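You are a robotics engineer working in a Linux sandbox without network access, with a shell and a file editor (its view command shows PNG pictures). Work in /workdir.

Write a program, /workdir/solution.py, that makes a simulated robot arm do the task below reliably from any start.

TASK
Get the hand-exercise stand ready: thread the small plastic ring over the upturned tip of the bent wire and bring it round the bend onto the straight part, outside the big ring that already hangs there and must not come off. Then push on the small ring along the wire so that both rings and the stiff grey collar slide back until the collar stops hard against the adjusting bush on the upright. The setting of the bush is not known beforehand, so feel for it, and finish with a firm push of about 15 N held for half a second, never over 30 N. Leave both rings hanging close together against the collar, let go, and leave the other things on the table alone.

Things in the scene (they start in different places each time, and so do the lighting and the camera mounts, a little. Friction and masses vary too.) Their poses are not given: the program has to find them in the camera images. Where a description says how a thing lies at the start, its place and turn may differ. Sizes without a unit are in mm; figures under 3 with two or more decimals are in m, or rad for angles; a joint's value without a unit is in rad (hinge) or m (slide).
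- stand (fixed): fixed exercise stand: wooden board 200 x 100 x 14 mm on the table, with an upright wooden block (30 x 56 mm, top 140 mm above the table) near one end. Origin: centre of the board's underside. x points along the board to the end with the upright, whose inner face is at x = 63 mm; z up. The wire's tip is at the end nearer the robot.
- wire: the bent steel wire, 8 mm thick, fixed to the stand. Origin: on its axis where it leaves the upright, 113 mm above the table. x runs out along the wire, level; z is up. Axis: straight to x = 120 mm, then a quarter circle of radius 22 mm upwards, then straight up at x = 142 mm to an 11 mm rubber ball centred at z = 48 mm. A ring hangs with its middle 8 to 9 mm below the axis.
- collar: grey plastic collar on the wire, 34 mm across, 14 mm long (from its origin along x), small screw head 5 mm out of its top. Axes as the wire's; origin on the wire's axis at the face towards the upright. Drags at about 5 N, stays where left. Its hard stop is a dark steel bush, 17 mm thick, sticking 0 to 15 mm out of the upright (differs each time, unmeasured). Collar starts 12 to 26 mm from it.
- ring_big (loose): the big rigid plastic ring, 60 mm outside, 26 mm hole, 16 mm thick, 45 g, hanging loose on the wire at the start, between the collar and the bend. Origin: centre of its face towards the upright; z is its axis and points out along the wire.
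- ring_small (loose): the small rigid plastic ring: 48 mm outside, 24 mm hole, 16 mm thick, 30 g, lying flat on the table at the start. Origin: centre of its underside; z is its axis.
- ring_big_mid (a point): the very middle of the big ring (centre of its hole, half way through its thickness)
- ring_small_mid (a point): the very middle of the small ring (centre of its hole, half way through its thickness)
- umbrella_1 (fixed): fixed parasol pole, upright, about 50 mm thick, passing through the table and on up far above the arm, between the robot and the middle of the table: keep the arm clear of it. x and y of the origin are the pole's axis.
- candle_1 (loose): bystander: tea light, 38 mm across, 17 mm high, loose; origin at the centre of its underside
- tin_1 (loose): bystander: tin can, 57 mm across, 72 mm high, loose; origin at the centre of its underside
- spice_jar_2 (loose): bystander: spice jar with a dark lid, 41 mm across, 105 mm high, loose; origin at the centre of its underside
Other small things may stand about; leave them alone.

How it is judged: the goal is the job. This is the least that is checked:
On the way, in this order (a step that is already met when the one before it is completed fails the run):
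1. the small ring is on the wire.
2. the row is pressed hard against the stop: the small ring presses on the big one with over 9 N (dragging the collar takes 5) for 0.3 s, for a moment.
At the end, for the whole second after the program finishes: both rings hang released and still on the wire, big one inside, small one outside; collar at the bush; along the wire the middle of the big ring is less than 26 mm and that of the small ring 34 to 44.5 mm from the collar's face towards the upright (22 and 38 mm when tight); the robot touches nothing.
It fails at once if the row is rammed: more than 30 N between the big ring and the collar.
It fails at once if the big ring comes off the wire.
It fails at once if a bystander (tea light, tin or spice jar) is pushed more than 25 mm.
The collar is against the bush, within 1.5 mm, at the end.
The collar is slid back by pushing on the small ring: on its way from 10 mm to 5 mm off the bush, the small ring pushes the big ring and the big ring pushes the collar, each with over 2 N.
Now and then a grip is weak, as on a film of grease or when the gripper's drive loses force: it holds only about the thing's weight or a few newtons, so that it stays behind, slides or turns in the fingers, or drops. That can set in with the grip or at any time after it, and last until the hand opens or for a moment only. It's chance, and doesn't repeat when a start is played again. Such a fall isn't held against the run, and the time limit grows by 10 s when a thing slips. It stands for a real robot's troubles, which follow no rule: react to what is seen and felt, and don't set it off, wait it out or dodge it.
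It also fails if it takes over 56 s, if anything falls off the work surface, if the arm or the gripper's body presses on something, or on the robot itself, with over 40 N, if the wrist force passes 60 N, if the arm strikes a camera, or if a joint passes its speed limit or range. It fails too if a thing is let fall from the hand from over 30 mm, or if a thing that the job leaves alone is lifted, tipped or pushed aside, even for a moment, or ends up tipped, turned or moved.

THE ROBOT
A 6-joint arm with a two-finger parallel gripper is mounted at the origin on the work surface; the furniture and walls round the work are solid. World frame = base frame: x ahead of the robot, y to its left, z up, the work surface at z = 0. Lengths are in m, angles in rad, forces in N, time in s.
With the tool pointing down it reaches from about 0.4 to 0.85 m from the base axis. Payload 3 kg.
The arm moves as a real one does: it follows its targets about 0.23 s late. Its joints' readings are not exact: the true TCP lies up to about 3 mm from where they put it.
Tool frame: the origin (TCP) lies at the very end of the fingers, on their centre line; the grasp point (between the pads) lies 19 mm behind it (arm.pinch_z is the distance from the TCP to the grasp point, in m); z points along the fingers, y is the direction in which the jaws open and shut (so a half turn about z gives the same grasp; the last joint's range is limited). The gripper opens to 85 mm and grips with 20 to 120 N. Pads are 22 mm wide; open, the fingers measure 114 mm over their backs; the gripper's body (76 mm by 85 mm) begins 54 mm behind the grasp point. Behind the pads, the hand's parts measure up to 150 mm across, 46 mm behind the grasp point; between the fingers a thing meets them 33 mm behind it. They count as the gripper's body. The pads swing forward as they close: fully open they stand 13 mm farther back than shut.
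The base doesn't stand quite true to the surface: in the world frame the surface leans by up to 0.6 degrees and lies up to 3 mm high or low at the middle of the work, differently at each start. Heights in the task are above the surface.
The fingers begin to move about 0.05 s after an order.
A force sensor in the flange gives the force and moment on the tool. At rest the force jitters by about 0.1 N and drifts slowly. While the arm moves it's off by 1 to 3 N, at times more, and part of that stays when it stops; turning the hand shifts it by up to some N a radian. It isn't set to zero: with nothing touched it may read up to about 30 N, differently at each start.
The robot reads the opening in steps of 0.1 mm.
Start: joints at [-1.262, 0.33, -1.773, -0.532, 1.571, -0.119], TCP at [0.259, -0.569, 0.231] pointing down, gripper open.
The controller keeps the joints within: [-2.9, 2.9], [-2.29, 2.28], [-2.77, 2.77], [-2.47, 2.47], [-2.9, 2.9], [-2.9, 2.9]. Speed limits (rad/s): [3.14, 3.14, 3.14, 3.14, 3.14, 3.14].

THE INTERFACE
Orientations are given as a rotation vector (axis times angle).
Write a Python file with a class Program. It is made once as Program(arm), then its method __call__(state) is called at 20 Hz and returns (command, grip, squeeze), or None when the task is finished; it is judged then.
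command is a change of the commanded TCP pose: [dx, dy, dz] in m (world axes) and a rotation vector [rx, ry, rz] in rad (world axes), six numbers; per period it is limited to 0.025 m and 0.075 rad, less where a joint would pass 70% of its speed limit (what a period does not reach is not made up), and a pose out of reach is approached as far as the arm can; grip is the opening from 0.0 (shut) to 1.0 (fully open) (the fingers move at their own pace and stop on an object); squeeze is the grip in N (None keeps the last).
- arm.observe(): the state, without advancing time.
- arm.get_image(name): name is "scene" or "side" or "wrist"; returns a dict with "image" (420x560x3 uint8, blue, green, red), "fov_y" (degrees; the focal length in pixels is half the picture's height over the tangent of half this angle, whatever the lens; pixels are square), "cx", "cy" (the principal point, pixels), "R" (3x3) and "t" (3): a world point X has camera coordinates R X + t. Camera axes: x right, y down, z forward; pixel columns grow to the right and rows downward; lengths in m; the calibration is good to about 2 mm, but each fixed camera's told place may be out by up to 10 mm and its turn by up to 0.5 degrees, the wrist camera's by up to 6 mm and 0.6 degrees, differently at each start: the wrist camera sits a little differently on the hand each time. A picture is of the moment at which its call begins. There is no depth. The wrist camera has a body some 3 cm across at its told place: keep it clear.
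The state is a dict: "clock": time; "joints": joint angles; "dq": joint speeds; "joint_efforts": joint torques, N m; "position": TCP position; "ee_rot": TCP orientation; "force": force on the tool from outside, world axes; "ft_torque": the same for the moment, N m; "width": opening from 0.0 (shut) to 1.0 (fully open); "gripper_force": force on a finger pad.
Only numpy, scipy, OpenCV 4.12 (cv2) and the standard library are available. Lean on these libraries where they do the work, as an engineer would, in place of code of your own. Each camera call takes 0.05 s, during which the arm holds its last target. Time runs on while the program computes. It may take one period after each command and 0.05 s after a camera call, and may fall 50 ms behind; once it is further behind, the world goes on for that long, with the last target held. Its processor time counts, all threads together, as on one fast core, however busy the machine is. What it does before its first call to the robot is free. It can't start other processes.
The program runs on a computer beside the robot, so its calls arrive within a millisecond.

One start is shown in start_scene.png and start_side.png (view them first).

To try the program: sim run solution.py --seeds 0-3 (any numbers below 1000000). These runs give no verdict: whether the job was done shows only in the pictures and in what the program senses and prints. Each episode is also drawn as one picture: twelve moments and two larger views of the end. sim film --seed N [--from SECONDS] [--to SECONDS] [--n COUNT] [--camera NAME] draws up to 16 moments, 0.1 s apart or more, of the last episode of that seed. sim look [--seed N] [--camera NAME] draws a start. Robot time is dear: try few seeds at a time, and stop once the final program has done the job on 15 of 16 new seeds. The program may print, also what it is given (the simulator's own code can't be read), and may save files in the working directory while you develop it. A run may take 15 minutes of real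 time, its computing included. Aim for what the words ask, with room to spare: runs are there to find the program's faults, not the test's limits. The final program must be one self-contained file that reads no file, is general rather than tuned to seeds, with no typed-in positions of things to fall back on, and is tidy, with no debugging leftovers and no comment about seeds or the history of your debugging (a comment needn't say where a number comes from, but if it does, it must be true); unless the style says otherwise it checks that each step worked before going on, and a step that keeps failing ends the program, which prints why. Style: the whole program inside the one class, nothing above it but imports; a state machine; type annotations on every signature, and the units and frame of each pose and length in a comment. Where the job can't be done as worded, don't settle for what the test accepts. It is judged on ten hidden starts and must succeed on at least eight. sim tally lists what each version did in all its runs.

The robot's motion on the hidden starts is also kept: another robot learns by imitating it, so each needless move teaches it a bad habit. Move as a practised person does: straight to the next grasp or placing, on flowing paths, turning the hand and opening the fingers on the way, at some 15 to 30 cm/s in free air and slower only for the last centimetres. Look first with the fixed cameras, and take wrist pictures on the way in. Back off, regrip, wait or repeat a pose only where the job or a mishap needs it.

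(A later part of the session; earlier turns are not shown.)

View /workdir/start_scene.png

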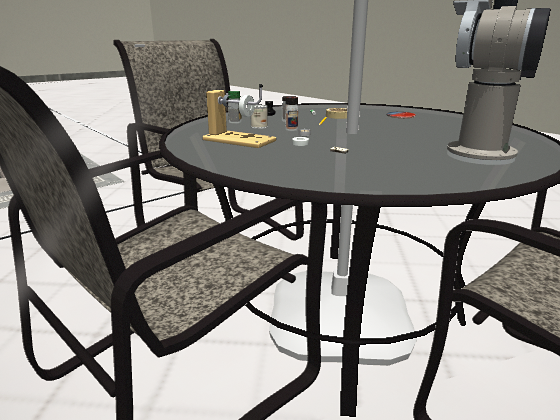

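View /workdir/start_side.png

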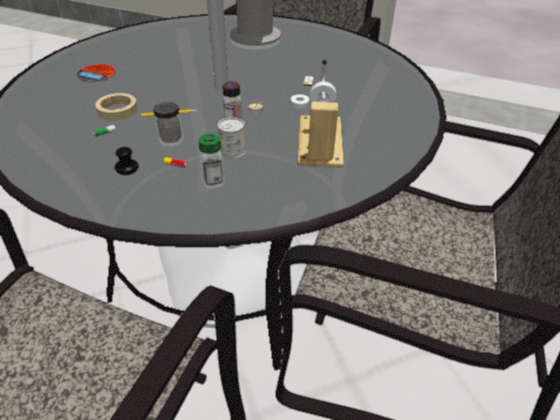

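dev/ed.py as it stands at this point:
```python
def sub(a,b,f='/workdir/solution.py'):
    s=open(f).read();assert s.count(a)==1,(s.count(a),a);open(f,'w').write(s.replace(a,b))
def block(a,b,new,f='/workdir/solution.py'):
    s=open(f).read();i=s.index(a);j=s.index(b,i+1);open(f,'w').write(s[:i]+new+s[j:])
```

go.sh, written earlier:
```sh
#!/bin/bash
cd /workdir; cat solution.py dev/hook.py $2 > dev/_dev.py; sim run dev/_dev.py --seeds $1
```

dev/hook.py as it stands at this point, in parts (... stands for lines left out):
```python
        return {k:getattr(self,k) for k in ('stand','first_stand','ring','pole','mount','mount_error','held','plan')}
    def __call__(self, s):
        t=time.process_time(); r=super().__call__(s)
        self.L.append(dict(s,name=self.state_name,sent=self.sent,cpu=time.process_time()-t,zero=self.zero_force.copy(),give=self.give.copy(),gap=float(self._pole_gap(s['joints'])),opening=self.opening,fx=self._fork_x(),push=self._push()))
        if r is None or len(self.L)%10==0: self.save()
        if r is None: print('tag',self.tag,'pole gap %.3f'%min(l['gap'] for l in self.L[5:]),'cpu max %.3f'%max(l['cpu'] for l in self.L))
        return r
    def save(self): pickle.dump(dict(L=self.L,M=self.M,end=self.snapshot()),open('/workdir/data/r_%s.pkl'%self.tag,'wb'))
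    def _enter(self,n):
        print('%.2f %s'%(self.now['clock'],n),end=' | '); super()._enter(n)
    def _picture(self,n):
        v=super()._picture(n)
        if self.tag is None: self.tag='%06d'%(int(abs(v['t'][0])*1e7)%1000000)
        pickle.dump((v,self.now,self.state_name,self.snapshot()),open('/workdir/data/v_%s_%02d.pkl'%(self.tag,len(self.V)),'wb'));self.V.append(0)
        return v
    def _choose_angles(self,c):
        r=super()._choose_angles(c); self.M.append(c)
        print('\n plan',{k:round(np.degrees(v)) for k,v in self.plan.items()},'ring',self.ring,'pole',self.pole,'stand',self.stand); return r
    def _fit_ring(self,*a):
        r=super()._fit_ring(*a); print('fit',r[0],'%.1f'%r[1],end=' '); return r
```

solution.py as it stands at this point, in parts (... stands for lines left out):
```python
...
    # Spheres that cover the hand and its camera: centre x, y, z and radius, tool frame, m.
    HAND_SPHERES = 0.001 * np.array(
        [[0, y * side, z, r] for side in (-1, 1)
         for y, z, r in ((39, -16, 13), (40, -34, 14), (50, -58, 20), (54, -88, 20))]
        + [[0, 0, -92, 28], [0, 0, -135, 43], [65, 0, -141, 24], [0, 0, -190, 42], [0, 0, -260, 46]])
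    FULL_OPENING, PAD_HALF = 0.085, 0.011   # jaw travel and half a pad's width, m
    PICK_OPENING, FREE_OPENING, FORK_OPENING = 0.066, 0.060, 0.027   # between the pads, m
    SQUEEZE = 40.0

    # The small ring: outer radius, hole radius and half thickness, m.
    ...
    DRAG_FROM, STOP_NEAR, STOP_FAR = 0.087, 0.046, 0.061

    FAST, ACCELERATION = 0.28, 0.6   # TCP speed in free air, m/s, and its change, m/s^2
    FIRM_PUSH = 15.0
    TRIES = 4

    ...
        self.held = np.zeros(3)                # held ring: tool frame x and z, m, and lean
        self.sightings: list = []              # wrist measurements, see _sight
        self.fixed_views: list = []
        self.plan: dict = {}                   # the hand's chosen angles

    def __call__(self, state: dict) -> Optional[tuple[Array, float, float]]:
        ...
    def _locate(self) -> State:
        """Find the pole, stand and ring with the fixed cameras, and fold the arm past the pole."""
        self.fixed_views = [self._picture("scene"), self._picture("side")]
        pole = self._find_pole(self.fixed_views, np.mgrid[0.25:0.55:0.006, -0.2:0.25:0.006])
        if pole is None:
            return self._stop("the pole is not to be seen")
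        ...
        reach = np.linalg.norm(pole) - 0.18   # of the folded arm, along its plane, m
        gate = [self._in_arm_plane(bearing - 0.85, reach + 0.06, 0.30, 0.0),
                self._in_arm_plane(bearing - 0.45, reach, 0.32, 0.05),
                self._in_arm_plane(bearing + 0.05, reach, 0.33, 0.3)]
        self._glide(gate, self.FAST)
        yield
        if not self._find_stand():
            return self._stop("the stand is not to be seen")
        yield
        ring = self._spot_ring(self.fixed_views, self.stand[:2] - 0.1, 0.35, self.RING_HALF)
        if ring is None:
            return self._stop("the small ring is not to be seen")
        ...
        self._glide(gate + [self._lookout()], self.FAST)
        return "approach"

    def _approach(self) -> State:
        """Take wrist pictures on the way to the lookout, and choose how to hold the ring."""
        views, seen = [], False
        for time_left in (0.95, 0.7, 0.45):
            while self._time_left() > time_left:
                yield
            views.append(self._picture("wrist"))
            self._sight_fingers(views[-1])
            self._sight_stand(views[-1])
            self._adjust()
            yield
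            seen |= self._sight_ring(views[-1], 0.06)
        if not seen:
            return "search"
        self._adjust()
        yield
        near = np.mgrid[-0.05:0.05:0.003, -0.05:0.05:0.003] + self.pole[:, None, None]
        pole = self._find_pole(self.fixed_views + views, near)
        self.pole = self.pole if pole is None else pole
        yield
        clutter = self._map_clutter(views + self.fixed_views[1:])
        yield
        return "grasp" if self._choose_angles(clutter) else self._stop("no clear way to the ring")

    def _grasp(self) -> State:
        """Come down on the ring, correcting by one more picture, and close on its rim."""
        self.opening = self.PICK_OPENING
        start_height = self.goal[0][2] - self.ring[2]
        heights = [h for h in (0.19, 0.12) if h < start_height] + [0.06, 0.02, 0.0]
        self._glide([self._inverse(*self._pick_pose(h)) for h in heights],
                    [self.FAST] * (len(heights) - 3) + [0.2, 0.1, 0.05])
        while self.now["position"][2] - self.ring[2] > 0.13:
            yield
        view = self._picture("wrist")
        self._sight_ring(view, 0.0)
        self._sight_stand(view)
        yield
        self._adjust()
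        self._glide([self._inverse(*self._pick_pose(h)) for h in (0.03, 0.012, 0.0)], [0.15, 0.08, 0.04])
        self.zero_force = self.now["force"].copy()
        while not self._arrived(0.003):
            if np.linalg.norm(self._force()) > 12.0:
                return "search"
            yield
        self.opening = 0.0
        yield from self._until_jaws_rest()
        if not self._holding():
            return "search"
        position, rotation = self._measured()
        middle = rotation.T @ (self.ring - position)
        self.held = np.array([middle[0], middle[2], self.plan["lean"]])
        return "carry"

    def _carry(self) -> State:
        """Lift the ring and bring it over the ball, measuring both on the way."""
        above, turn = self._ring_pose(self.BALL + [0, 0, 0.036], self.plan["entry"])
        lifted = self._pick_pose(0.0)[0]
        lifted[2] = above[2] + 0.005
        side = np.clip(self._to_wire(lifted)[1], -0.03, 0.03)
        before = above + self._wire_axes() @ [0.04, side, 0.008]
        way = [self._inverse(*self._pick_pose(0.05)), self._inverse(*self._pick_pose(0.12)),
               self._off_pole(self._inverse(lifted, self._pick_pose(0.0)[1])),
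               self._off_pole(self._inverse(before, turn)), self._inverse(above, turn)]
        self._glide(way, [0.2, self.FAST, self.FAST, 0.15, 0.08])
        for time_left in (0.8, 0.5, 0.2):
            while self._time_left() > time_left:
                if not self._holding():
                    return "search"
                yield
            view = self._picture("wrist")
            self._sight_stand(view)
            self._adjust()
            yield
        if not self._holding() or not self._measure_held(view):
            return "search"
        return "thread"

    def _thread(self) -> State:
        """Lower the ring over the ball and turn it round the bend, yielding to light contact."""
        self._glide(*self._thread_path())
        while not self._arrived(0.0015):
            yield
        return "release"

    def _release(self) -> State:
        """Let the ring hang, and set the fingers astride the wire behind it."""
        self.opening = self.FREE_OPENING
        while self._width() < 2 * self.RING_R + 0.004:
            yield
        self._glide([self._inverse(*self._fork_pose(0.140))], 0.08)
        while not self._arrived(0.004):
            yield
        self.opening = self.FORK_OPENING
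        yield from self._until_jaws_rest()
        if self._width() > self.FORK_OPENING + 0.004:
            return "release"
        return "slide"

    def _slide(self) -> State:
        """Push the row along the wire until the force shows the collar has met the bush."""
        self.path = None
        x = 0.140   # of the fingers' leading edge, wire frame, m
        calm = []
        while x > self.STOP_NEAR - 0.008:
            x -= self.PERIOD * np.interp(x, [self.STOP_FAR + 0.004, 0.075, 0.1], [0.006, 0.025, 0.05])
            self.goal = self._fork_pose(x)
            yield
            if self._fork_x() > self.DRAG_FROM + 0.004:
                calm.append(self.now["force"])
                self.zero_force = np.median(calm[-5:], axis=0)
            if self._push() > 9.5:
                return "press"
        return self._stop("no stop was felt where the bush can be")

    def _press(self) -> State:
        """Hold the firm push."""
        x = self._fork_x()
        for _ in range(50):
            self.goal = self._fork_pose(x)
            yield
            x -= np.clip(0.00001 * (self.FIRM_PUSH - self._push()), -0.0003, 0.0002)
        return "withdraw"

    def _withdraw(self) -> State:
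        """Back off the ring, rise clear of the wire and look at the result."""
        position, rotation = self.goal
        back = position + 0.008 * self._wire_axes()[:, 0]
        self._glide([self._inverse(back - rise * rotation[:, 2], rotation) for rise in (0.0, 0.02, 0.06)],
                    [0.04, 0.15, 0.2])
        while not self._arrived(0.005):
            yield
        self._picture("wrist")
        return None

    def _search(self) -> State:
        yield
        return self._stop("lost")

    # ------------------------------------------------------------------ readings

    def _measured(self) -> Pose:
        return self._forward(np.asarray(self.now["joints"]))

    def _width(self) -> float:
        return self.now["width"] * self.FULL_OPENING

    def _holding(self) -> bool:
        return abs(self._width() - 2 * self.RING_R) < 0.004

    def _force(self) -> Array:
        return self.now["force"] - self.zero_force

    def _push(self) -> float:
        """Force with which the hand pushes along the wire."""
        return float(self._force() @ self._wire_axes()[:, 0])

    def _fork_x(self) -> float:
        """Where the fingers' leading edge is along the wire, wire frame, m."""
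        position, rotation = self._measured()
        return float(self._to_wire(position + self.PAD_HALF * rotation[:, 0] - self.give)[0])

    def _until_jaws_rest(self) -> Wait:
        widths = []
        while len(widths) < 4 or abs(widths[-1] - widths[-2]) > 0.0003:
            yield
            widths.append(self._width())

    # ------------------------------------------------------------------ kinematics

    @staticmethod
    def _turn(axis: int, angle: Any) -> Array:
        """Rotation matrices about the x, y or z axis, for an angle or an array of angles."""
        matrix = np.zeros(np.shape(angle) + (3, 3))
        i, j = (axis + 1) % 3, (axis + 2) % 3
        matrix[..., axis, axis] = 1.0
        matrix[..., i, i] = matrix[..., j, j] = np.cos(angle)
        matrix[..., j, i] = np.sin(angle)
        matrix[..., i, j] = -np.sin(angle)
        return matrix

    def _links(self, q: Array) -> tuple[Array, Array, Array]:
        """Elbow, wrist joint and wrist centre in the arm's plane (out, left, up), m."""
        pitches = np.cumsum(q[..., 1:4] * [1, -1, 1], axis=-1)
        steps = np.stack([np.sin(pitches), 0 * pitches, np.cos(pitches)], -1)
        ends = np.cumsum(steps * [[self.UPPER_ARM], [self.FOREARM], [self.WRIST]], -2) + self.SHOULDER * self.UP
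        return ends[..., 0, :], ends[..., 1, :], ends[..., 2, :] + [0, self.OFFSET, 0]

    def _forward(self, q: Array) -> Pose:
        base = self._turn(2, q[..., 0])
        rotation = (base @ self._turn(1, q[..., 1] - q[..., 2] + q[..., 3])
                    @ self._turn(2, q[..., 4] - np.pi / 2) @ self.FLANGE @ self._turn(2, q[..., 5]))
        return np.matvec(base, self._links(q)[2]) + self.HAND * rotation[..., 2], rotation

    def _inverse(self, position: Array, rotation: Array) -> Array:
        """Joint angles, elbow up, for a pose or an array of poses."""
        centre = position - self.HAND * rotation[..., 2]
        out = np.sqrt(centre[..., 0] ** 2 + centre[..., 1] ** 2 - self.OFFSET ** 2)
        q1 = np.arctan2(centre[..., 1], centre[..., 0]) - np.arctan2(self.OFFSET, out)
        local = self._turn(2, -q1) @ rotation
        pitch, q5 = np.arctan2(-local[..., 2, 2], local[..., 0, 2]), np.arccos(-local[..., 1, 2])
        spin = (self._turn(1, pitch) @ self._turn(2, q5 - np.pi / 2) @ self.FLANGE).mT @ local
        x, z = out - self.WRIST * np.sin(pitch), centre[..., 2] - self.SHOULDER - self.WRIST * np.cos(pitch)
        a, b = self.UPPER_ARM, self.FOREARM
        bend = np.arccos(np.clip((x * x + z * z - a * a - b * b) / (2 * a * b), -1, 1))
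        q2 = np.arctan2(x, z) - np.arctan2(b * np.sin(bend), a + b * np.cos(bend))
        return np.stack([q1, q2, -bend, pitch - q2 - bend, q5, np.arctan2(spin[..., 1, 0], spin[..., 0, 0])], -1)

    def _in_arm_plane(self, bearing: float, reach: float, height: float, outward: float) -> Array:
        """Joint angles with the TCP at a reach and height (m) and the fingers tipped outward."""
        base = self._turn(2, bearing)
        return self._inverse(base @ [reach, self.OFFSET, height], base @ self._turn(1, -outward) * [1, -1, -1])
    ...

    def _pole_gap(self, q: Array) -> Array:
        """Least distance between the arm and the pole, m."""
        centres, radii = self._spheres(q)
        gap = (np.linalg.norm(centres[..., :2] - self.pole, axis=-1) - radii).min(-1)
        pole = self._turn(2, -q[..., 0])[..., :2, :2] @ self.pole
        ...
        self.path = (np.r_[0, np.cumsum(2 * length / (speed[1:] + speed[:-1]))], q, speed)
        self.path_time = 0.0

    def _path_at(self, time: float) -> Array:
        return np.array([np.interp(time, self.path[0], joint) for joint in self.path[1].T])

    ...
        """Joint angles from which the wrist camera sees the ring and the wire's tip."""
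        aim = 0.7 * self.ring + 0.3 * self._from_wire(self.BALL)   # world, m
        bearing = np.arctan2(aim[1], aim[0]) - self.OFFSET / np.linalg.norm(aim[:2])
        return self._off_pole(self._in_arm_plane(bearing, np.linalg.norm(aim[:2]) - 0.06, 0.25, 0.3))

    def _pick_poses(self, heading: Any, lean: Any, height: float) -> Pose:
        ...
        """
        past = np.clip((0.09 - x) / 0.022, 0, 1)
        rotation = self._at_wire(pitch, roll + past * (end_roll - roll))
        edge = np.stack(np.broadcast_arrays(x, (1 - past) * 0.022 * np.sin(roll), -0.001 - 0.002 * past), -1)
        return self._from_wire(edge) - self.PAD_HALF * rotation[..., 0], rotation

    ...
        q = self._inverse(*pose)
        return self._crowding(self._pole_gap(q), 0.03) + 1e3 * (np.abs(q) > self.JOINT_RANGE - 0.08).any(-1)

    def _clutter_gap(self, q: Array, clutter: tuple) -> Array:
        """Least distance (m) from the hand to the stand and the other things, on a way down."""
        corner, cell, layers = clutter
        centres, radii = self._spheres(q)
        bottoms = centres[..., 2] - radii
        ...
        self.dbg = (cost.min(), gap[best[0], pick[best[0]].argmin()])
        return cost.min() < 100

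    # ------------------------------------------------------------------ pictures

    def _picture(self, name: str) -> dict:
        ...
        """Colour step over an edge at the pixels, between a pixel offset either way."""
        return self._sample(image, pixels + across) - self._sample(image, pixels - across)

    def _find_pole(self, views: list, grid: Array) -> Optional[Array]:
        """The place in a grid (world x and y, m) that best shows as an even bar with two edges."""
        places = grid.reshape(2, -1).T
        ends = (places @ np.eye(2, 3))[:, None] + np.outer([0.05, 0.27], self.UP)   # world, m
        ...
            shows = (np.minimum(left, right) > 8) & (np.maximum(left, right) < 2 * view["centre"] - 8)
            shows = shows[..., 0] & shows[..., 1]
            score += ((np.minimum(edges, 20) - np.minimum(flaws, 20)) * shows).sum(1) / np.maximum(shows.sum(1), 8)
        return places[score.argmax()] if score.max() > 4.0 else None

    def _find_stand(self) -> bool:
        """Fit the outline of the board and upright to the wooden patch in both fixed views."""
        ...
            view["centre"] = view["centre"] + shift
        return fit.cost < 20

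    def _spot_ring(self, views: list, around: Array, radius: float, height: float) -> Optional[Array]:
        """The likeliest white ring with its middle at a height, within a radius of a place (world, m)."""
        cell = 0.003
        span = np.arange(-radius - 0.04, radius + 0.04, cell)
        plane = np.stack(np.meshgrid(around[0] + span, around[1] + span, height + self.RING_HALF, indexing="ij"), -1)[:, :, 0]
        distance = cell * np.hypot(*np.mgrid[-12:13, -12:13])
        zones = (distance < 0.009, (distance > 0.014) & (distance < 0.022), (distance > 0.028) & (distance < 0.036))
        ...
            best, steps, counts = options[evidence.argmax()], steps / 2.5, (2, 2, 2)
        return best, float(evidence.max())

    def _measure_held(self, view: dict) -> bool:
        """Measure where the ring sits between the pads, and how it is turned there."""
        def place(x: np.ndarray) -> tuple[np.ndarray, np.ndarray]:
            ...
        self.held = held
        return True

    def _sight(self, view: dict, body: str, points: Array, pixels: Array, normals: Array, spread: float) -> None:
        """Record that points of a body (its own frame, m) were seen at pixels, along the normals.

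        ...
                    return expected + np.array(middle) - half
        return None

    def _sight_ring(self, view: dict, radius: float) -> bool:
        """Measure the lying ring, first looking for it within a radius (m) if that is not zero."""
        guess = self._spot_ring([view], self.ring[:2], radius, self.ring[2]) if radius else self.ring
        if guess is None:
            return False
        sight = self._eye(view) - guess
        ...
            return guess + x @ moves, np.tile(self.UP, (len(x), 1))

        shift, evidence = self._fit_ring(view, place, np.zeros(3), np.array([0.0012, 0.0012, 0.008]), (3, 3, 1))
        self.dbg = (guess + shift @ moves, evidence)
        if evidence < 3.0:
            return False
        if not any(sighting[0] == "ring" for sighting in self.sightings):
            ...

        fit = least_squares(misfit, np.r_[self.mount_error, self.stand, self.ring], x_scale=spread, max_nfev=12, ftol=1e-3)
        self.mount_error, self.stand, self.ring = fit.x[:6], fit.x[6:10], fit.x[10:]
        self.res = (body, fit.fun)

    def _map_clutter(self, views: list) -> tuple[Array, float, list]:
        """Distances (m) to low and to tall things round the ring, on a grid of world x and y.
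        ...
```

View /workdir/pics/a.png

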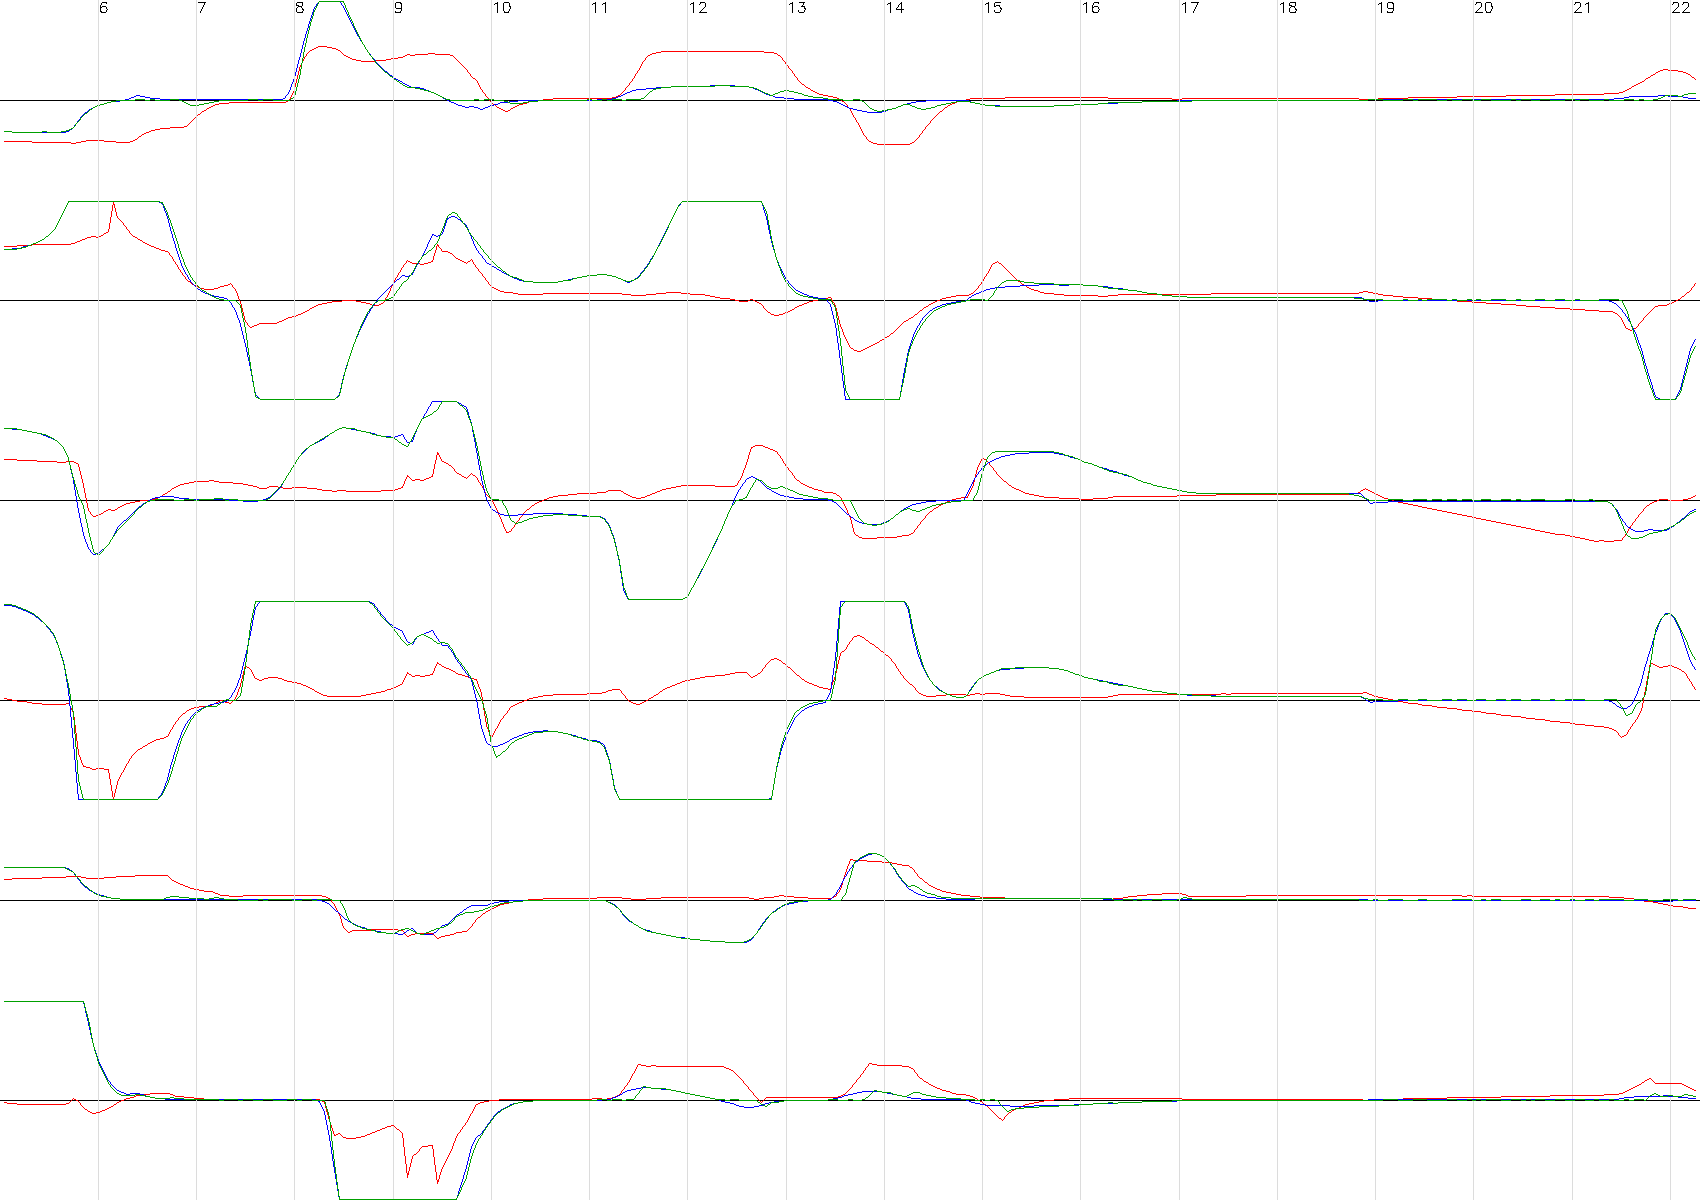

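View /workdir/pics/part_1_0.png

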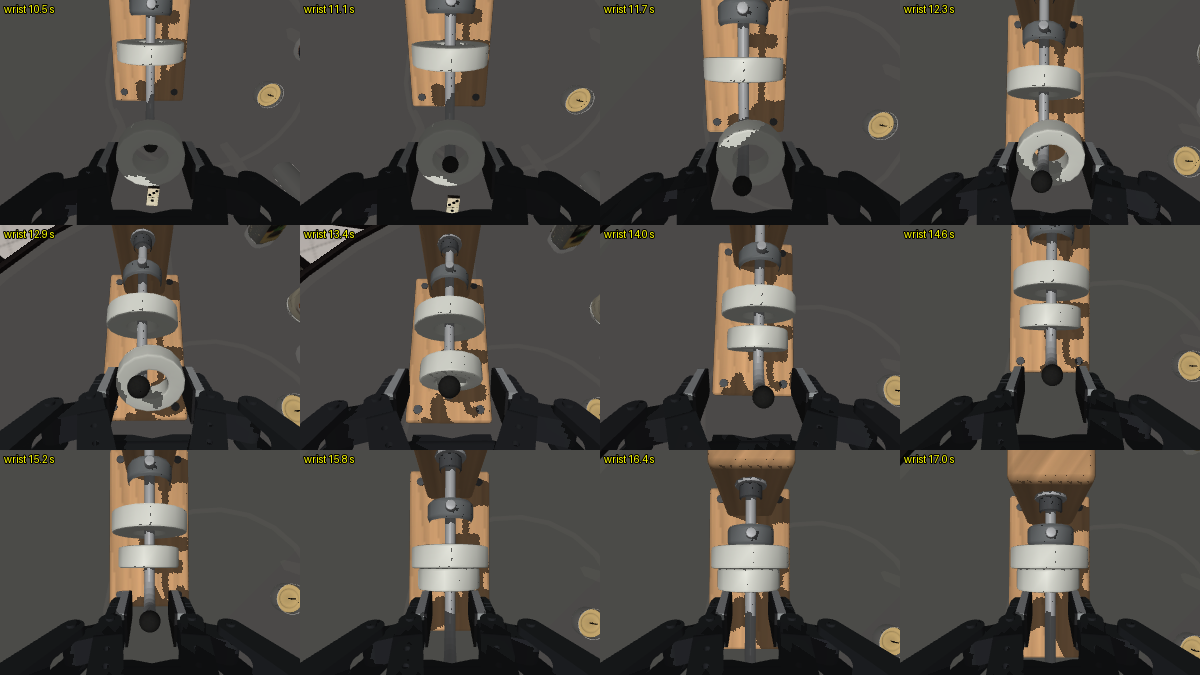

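```bash
cd /workdir/dev; python3 - <<'E'
from ed import *
block("    def _approach(","    # ------------------------------------------------------------------ readings",'''    def _approach(self) -> State:
        """Take wrist pictures on the way to the lookout, and choose how to hold the ring."""
        views, seen = [], False
        for time_left in (0.9, 0.65, 0.4):
            while self._time_left() > time_left:
                yield
            views.append(self._picture("wrist"))
            self._sight_fingers(views[-1])
            self._sight_stand(views[-1])
            self._adjust()
            yield
            seen |= self._sight_ring(views[-1], self._spot_ring(views[-1:], self.ring, 0.06))
            if len(views) == 1:
                yield
                near = np.mgrid[-0.05:0.05:0.003, -0.05:0.05:0.003] + self.pole[:, None, None]
                self._find_pole(self.fixed_views + views, near)
        if not seen:
            return "search"
        self._adjust()
        near = np.mgrid[-0.015:0.015:0.002, -0.015:0.015:0.002] + self.pole[:, None, None]
        self._find_pole(self.fixed_views + views, near)
        yield
        self.clutter = self._map_clutter(views + self.fixed_views[1:])
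        yield
        return "grasp" if self._choose_grasp() else self._stop("there is no clear way to the ring")

    def _grasp(self) -> State:
        """Come down on the ring, correcting by one more picture, and close on its rim."""
        self.opening = self.PICK_OPENING
        way = [self._inverse(*self._pick_pose(height)) for height in (0.11, 0.06, 0.02, 0.0)]
        if self.goal[0][2] > 0.2:
            position, rotation = self._pick_pose(0.19)
            way.insert(0, self._off_pole(self._inverse(position, self._between(rotation, self.goal[1], 0.35))))
        self._glide(way, [self.FAST] * (len(way) - 3) + [0.2, 0.1, 0.05])
        while self.goal[0][2] - self.ring[2] > 0.08:
            yield
        view = self._picture("wrist")
        self._sight_ring(view, self.ring)
        self._sight_stand(view)
        self._adjust()
        self._glide([self._inverse(*self._pick_pose(height)) for height in (0.025, 0.01, 0.0)], [0.15, 0.07, 0.04])
        self.zero_force = self.now["force"]
        while not self._arrived(0.003):
            if np.linalg.norm(self._force()) > 12.0:
                return "search"
            yield
        self.opening = 0.0
        yield from self._until_jaws_rest()
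        if not self._holding():
            return "search"
        position, rotation = self._measured()
        middle = rotation.T @ (self.ring - position)
        self.held = np.array([middle[0], middle[2], self.plan["lean"]])
        return "carry"

    def _carry(self) -> State:
        """Lift the ring and bring it over the ball, measuring both on the way."""
        position, rotation = self.goal
        above, turned = self._ring_pose(self.BALL + [0, 0, 0.034], self.plan["entry"])
        lifted = np.r_[position[:2], above[2] + 0.005]
        before = above + self._wire_axes() @ [0.035, np.clip(self._to_wire(lifted)[1], -0.025, 0.025), 0.008]
        way = [self._inverse(position + rise * self.UP, rotation) for rise in (0.04, 0.09) if position[2] < 0.08]
        way += [self._off_pole(self._inverse(lifted, self._between(rotation, turned, 0.45))),
                self._off_pole(self._inverse(before, self._between(rotation, turned, 0.95))),
                self._inverse(above, turned)]
        self._glide(way, [self.FAST] * (len(way) - 2) + [0.16, 0.08])
        for time_left in (0.75, 0.45, 0.2):
            while self._time_left() > time_left:
                if not self._holding():
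                    return "search"
                yield
            view = self._picture("wrist")
            self._sight_stand(view)
            self._adjust()
            yield
        if not self._holding():
            return "search"
        self._measure_held(view)
        if abs(self.held[2] - self.plan["lean"]) > 0.15 and not self._choose_at_wire(self.held[2:], np.zeros(1)):
            return self._stop("the ring has turned too far in the fingers")
        return "thread"

    def _thread(self) -> State:
        """Lower the ring over the ball and turn it round the bend, yielding to contact."""
        self._glide(*self._thread_path())
        self.zero_force = self.now["force"]
        while not self._arrived(0.005):
            position, rotation = self._measured()
            height = self._to_wire(position + rotation @ [self.held[0], 0, self.held[1]])[2] - self.BALL[2]
            force = self._force()
            if not self._holding():
                return "release"
            if height > 0.02:
                self.zero_force = self.zero_force + 0.5 * force
            elif height > 0.004 and force[2] > 8.0:
                self._halt()
                return "carry"
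            excess = max(np.linalg.norm(force) - 5.0, 0.0) * self._unit(force)
            self.give = np.clip(0.93 * self.give + 0.00012 * excess, -0.008, 0.008)
            yield
        return "release"

    def _release(self) -> State:
        """Let the ring hang, set the fingers astride the wire behind it, and see that it is there."""
        self.opening = self.FREE_OPENING
        self._halt()
        while self._width() < 2 * self.RING_R + 0.002:
            yield
        start = self.FORK_START + 0.012 * (self.visits["release"] > 1)
        self._glide([self._inverse(*self._fork_pose(start))], 0.1)
        while not self._arrived(0.007):
            yield
        self.opening = self.FORK_OPENING
        hanging = self._find_hanging(self._picture("wrist"))
        yield from self._until_jaws_rest()
        if self._width() > self.FORK_OPENING + 0.008:
            return "release"
        if hanging is None and self._find_hanging(self._picture("wrist")) is None:
            return "search"
        return "slide"

    def _slide(self) -> State:
        """Bring the rings up to the collar, and all three on to where the bush may be."""
        self.path = None
        x = self._edge_x(self.goal)
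        readings, speed = [], 0.0
        while x > self.STOP_FAR + 0.002:
            limit = np.interp(x, [self.STOP_FAR + 0.002, 0.075, 0.1], [self.CREEP, 0.03, 0.06])
            speed = min(limit, speed + 0.5 * self.ACCELERATION * self.PERIOD)
            x -= speed * self.PERIOD
            self.goal = self._fork_pose(x)
            yield
            if self._edge_x(self._measured()) > self.DRAG_FROM + 0.003:
                readings.append(self.now["force"])
                self.zero_force = np.median(readings[-6:], axis=0)
            if self._push() > self.FIRM_PUSH + 3.0:
                self.goal = self._fork_pose(self._edge_x(self._measured()) + 0.005)
                return "release"
        return "press"

    def _press(self) -> State:
        """Creep on until the collar meets the bush, and hold the firm push."""
        x, held_for = self._edge_x(self.goal), 0.0
        deadline = self.now["clock"] + 10.0
        while held_for < 0.6:
            push = self._push()
            if x < self.STOP_NEAR - 0.007 or self.now["clock"] > deadline:
                return self._stop("no firm stop was felt where the bush can be")
            x -= self.CREEP * self.PERIOD * min((self.FIRM_PUSH - push) / 8.0, 1.0)
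            # The target runs ahead of the arm; taking that lead back as the force rises spares an overshoot.
            self.goal = self._fork_pose(x + 0.00011 * max(push - 7.0, 0.0))
            held_for = held_for + self.PERIOD if abs(push - self.FIRM_PUSH - 1.5) < 3.0 else 0.0
            yield
        return "withdraw"

    def _withdraw(self) -> State:
        """Back off the ring, rise clear of the wire and see that both rings have stayed."""
        position, rotation = self.goal
        pushed_to = self._edge_x(self._measured())
        back = position + 0.009 * self._wire_axes()[:, 0]
        self._glide([self._inverse(back - rise * rotation[:, 2], rotation) for rise in (0.0, 0.015, 0.05)],
                    [0.04, 0.15, 0.2])
        while not self._arrived(0.005):
            yield
        hanging = self._find_hanging(self._picture("wrist"))
        if hanging is None:
            return self._stop("the small ring is not to be seen in its place")
        if hanging + self.RING_HALF > pushed_to + 0.005:
            self._glide([self._inverse(*self._fork_pose(hanging + 0.022))], 0.1)
            while not self._arrived(0.002):
                yield
            return "slide"
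        print("Done: the row was pressed against the bush, and both rings hang at the collar.")
        return None

    def _search(self) -> State:
        """Find the ring again: under the hand if it stayed behind, otherwise from the lookout."""
        self.opening = self.PICK_OPENING
        self.sightings = [sighting for sighting in self.sightings if sighting[0] != "ring"]
        near_table = self.now["position"][2] < 0.09
        self._halt()
        position, rotation = self.goal
        self._glide([self._inverse(np.r_[position[:2], max(position[2], 0.1 if near_table else 0.21)], rotation)], 0.2)
        while not self._arrived(0.005):
            yield
        if near_table:
            view = self._picture("wrist")
            spotted = self._spot_ring([view], self.ring, 0.04)
            if self._sight_ring(view, self.ring) or self._sight_ring(view, spotted):
                was = self.ring
                self._adjust()
                if np.linalg.norm(self.ring - was) < 0.006 or self._choose_grasp():
                    return "grasp"
            self._glide([self._inverse(np.r_[position[:2], 0.21], rotation)], self.FAST)
        self.opening = self.FULL_OPENING
        last = None
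        for _ in range(8):
            self.fixed_views = [dict(self._picture(view["name"]), centre=view["centre"]) for view in self.fixed_views]
            ring = self._spot_ring(self.fixed_views, self._from_wire(self.BALL), 0.35)
            if ring is not None and last is not None and np.linalg.norm(ring - last) < 0.01:
                self.ring = ring
                self._glide([self._lookout()], self.FAST)
                return "approach"
            last = ring
            for _ in range(4):
                yield
        return self._stop("the small ring is lost, or does not lie flat")

''')
block("    def _fork_x(","    def _until_jaws",'''    def _edge_x(self, pose: Pose) -> float:
        """Where the fingers' leading edge is along the wire, wire frame, m."""
        return float(self._to_wire(pose[0] + self.PAD_HALF * pose[1][:, 0])[0])

''')
sub("    def _path_at(",'''    def _halt(self) -> None:
        """Drop the move under way, and any shift that yielded to contact."""
        self.path, self.goal, self.give = None, self.sent, np.zeros(3)

    @staticmethod
    def _between(start: Array, end: Array, share: float) -> Array:
        """The rotation a share of the way from one to another."""
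        return Rotation.from_rotvec(share * Rotation.from_matrix(end @ start.T).as_rotvec()).as_matrix() @ start

    def _path_at(''')
block('''        pole = self._find_pole(self.fixed_views, np.mgrid''','''        gate = [''','''        if not self._find_pole(self.fixed_views, np.mgrid[0.25:0.55:0.006, -0.2:0.25:0.006]):
            return self._stop("the pole is not to be seen")
        bearing = np.arctan2(self.pole[1], self.pole[0])
        reach = np.linalg.norm(self.pole) - 0.18   # of the folded arm, along its plane, m
''')
sub("self._spot_ring(self.fixed_views, self.stand[:2] - 0.1, 0.35, self.RING_HALF)","self._spot_ring(self.fixed_views, self._from_wire(self.BALL), 0.35)")
sub('''grid: Array) -> Optional[Array]:
        """The place in a grid (world x and y, m) that best shows as an even bar with two edges."""''','''grid: Array) -> bool:
        """Take the place in a grid (world x and y, m) that best shows as an even bar with two edges."""''')
sub("        return places[score.argmax()] if score.max() > 4.0 else None\n","        if score.max() < 4.0:\n            return False\n        self.pole = places[score.argmax()]\n        return True\n")
sub('''around: Array, radius: float, height: float) -> Optional[Array]:
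        """The likeliest white ring with its middle at a height, within a radius of a place (world, m)."""''','''around: Array, radius: float) -> Optional[Array]:
        """The middle of the likeliest white ring on the table within a radius of a place (world, m)."""''')
sub("height + self.RING_HALF, indexing","2 * self.RING_HALF, indexing")
block("    def _measure_held","    def _sight(",'''    def _measure_held(self, view: dict) -> None:
        """Measure where the ring sits between the pads; look further if it seems to have slipped."""
        def place(x: np.ndarray) -> tuple[np.ndarray, np.ndarray]:
            zero = np.zeros(len(x))
            return np.c_[x[:, 0], zero, x[:, 1]], np.c_[np.sin(x[:, 2]), zero, np.cos(x[:, 2])]

        view, steps = self._on_hand(view), np.array([0.001, 0.0015, 0.06])
        held, evidence = self._fit_ring(view, place, self.held, steps, (2, 2, 1))
        far, far_evidence = self._fit_ring(view, place, self.held + [0, 0.003, 0], 1.6 * steps, (5, 3, 5))
        self.held = far if far_evidence > 1.08 * evidence else held

    def _find_hanging(self, view: dict) -> Optional[float]:
        """The small ring's middle along the wire (wire frame x, m), if it hangs outside the big one."""
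        image = cv2.GaussianBlur(view["image"].astype(np.float32), (0, 0), 1.2)
        eye = self._to_wire(self._eye(view))
        places = np.arange(0.018, 0.128, 0.001)
        found = []
        for radius, sag in ((self.FACETS * self.RING_R, 0.008), (self.FACETS * self.BIG_R, 0.009)):
            # Three lines are tried: the ring's two flanks, and the arc of its outer face.
            towards = np.arctan2(eye[1], eye[2] + sag)
            flank = np.arccos(radius / np.hypot(eye[1], eye[2] + sag))
            spread = np.linspace(-1, 1, 8)
            angles = towards + np.r_[np.full(8, -flank), np.full(8, flank), 0.9 * spread]
            radial = np.c_[0 * angles, np.sin(angles), np.cos(angles)]
            along = np.r_[0.007 * spread, 0.007 * spread, np.full(8, self.RING_HALF)]
            points = (places[:, None] + along)[..., None] * [1, 0, 0] + radius * radial - sag * self.UP
            pixels = self._project(view, self._from_wire(points))
            out = np.vstack([radial[:16], np.tile([1, 0, 0], (8, 1))])
            across = 4 * self._unit(self._project(view, self._from_wire(points + 0.001 * out)) - pixels)
            steps = np.sqrt(np.abs(self._contrast(image, pixels, across)).mean(-1))
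            evidence = np.cbrt(steps.reshape(-1, 3, 8).mean(-1).prod(-1))
            found.append((places[evidence.argmax()], evidence.max()))
        (small, evidence), (big, _) = found
        self.dbg = found
        return float(small) if evidence > 3.5 and small > big + 0.009 else None

''')
block("    def _sight_ring","        if guess is None",'''    def _sight_ring(self, view: dict, guess: Optional[Array]) -> bool:
        """Measure the lying ring, if it shows within a few mm of a guess at its middle (world, m)."""
''')
sub("        self.dbg = (guess + shift @ moves, evidence)\n","")
sub("        self.res = (body, fit.fun)\n","")
block("    def _clutter_gap","        centres, radii",'''    def _clutter_gap(self, q: Array) -> Array:
        """Least distance (m) from the hand to the stand and the other things, on a way down."""
        corner, cell, layers = self.clutter
''')
block("    def _choose_angles","    # ------------------------------------------------------------------ pictures",'''    def _choose_grasp(self) -> bool:
        """Choose the hand's heading and lean at the ring: clear of everything, and otherwise plain."""
        leans = np.radians([-20, -10, 0, 10, 20, 30, 40])
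        headings = np.arctan2(self.ring[1], self.ring[0]) + np.radians(np.arange(-130, 131, 10))
        low, high = (self._pick_poses(headings, leans[:, None], height) for height in (0.0, 0.13))
        q = self._inverse(*low)
        cost = (self._strain(low) + self._strain(high) + 2 * self._crowding(self._clutter_gap(q), 0.016)
                + (leans[:, None] / 0.5) ** 2 + (q[..., 5] / 0.8) ** 2)
        if not self._choose_at_wire(leans, cost.min(1)):
            return False
        self.plan["heading"] = float(headings[cost[leans == self.plan["lean"]].argmin()])
        return True

    def _choose_at_wire(self, leans: Array, lean_costs: Array) -> bool:
        """Choose one of the leans, and the hand's angles at the wire that go best with it."""
        options = np.ix_(leans, *map(np.radians, (
            [0, 7, 13], [0, 9, 18], [8, 15, 22, 29, 36], [0, 8, 16], [0, 7, 13, 20, 27, 34])))
        lean, roll, entry, bend, push, end_roll = options
        cost = (lean_costs.reshape(lean.shape) + (entry ** 2 + roll ** 2) / 0.3 ** 2
                + ((bend + lean - 1.1) / 0.35) ** 2 + ((bend - push) / 0.35) ** 2 + ((end_roll - roll) / 0.4) ** 2
                + self._strain((self._from_wire(self.BALL + [0, 0, 0.025]), self._at_wire(entry - lean, roll)))
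                + self._strain((self._from_wire(self._on_bend(0.0)), self._at_wire(entry - lean, roll)))
                + self._strain((self._from_wire(self._on_bend(1.2)) - 0.008 * self.UP, self._at_wire(bend, roll)))
                + sum(self._strain(self._fork_poses(x, push, roll, end_roll))
                      for x in (self.FORK_START, 0.09, 0.075, self.STOP_NEAR)))
        best = np.unravel_index(cost.argmin(), cost.shape)
        names = ("lean", "roll", "entry", "bend_pitch", "push_pitch", "end_roll")
        self.plan.update({name: float(values.flat[i]) for name, values, i in zip(names, options, best)})
        self.cost = cost.min()
        return cost.min() < 80

''')
sub('''        edge = np.stack(np.broadcast_arrays(x, (1 - past) * 0.022 * np.sin(roll), -0.001 - 0.002 * past), -1)''',
'''        # Rising a little on the way keeps the fingers from pressing the rings down on the wire.
        height = -0.004 + 0.05 * max(0.1 - x, 0.0)
        edge = np.stack(np.broadcast_arrays(x, (1 - past) * 0.022 * np.sin(roll), height), -1)''')
sub("0.066, 0.060, 0.027","0.062, 0.060, 0.027")
sub("((39, -16, 13), (40, -34, 14), (50, -58, 20), (54, -88, 20))","((35, -14, 12), (37, -32, 13), (47, -58, 20), (52, -88, 20))")
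sub("SQUEEZE = 40.0","SQUEEZE = 30.0")
sub("    FACETS =","    BIG_R = 0.030   # the big ring's outer radius, m\n    FACETS =")
sub("    FIRM_PUSH =","    CREEP = 0.0045   # speed while feeling for the bush, m/s\n    FORK_START = 0.136   # the fingers' leading edge before the push, wire frame x, m\n    FIRM_PUSH =")
sub("        self.plan: dict","        self.clutter: tuple = ()               # see _map_clutter\n        self.plan: dict")
sub("- 0.06, 0.25, 0.3))","- 0.06, 0.25, 0.4))")
sub("reach, 0.33, 0.3)]","reach, 0.33, 0.35)]")
sub("        lifted = np.r_[position[:2], above","        lifted = np.r_[position[:2], above")
h='/workdir/dev/hook.py'
sub("fx=self._fork_x()","fx=self._edge_x(self._measured()),cg=float(self._clutter_gap(s['joints'])) if self.clutter and self.state_name in('grasp','carry') else 1",h)
block("    def _choose_angles","    def _fit_ring",'''    def _choose_grasp(self):
        r=super()._choose_grasp(); self.M.append(self.clutter)
        print('\\n plan',[(k[:6],round(np.degrees(v))) for k,v in self.plan.items()],'cost %.1f'%self.cost,'cgap %.3f'%self._clutter_gap(self._inverse(*self._pick_pose(0))) if r else '','ring',self.ring,'pole',self.pole); return r
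    def _find_hanging(self,v):
        r=super()._find_hanging(v); print('hang',np.array(self.dbg).ravel().round(3),end=' '); return r
    def _measure_held(self,v):
        h=self.held; self.verbose=1; super()._measure_held(v); self.verbose=0; print('exp',h,end=' ')
''',h)
sub("print('fit',r[0],'%.1f'%r[1],end=' ')","print(r[0] if getattr(self,'verbose',0) else '','e%.1f'%r[1],end=' ')",h)
sub("        if r is None: print('tag'","""        if r is None:
            F=lambda n:[l for l in self.L if l['name']==n]
            print('\\n thread F %.1f'%max([np.linalg.norm(l['force']-l['zero']) for l in F('thread')[8:]]+[0]),'slide F %.1f'%max([l['push'] for l in F('slide')[2:]]+[0]),'press',np.round([l['push'] for l in F('press')[-20::2]],1),'Fz %.1f'%np.mean([(l['force']-l['zero'])[2] for l in F('press')[-5:]]+[0]),'x %.4f'%min([l['fx'] for l in F('press')]+[1]),'after %.1f'%self._push(),end=' ')
        if r is None: print('tag'""",h)
E
./go.sh 0,8,10,5
```

```text
seed 0: ran (19.25 s)
  peaks (forces smoothed over 0.04 s; joint_speed as a share of its limit): {'wrist_N': 16.41, 'joint_speed': 0.41}
  printed:
    0.20 approach |  e7.0  e7.5  e7.7 
     plan [('lean', 0), ('roll', 0), ('entry', 0), ('bend_p', 36), ('push_p', 16), ('end_ro', 0), ('headin', 29)] cost 4.2 cgap 0.009 ring [0.4446 0.2445 0.0028] pole [0.375 0.073]
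    4.30 grasp |  e5.4 6.45 carry | [ 0.0017 -0.0071 -0.0101] e3.5 [ 0.0017 -0.0071 -0.01  ] e3.5 exp [ 0.0001 -0.0061  0.    ] 8.05 thread | 10.65 release | hang [0.101 7.004 0.077 6.925] 12.00 slide | 14.10 press | 17.00 withdraw | hang [0.048 7.091 0.032 6.308] Done: the row was pressed against the bush, and both rings hang at the collar.
    17.90 None | 
     thread F 4.5 slide F 7.3 press [ 4.8  4.6  5.   9.1 14.7 16.1 16.2 16.2 16.1 16. ] Fz 1.3 x 0.0546 after -1.1 tag 090303 pole gap 0.029 cpu max 0.033
seed 8: ran (21.6 s)
  peaks (forces smoothed over 0.04 s; joint_speed as a share of its limit): {'wrist_N': 17.99, 'joint_speed': 0.42}
  printed:
    0.20 approach |  e6.8  e7.1  e7.2 
     plan [('lean', 40), ('roll', 0), ('entry', 0), ('bend_p', 22), ('push_p', 16), ('end_ro', 0), ('headin', 118)] cost 9.0 cgap 0.007 ring [0.451  0.1501 0.0049] pole [0.381 0.076]
    4.20 grasp |  e5.3 7.60 carry | [ 0.0066 -0.0034  0.702 ] e2.8 [ 0.0076 -0.0045  0.6828] e2.7 exp [ 0.0078 -0.0041  0.6981] 10.25 thread | 13.70 release | hang [0.031 5.746 0.036 7.742] hang [0.109 6.292 0.084 6.861] 14.70 slide | 16.85 press | 19.35 withdraw | hang [0.05  6.269 0.099 5.862] Stopped in 'withdraw': the small ring is not to be seen in its place.
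    20.25 None | 
     thread F 6.8 slide F 7.0 press [ 4.7  4.6  4.8  9.8 15.6 17.7 17.7 17.8 17.5 17.7] Fz 2.5 x 0.0563 after -0.8 tag 541974 pole gap 0.026 cpu max 0.029
seed 10: stopped at 7.97 s: the arm or the gripper's body pressed on something with over 40 N (arm forearm on umbrella_1_c0) (7.97 s)
  peaks (forces smoothed over 0.04 s; joint_speed as a share of its limit): {'wrist_N': 8.66, 'joint_speed': 0.41}
  printed:
    0.20 approach |  e7.1  e7.3  e7.5 
     plan [('lean', 10), ('roll', 7), ('entry', 18), ('bend_p', 22), ('push_p', 16), ('end_ro', 34), ('headin', 55)] cost 33.8 cgap 0.013 ring [0.4725 0.3326 0.0053] pole [0.381 0.076]
    4.30 grasp |  e7.3 6.65 carry | 
seed 5: stopped at 13.21 s: the arm or the gripper's body pressed on something with over 40 N (arm forearm on umbrella_1_c0) (13.21 s)
  peaks (forces smoothed over 0.04 s; joint_speed as a share of its limit): {'wrist_N': 15.52, 'joint_speed': 0.41}
  printed:
    0.20 approach |  e7.0  e7.0  e7.1 
     plan [('lean', 20), ('roll', 13), ('entry', 0), ('bend_p', 29), ('push_p', 16), ('end_ro', 20), ('headin', 32)] cost 3.2 cgap 0.013 ring [0.37   0.3303 0.0024] pole [0.382 0.073]
    4.20 grasp |  e6.0 6.55 carry | [ 0.0035 -0.003   0.3251] e6.5 [ 0.0038 -0.0035  0.3276] e6.5 exp [ 0.0033 -0.0034  0.3491] 8.30 thread | 11.30 release | hang [0.103 7.241 0.083 7.843] 12.40 slide | 
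seed 0 drawn, picture: /workdir/pics/film_31_0.png
seed 5 drawn, picture: /workdir/pics/film_31_5.png
seed 8 drawn, picture: /workdir/pics/film_31_8.png
seed 10 drawn, picture: /workdir/pics/film_31_10.png
4 run
```

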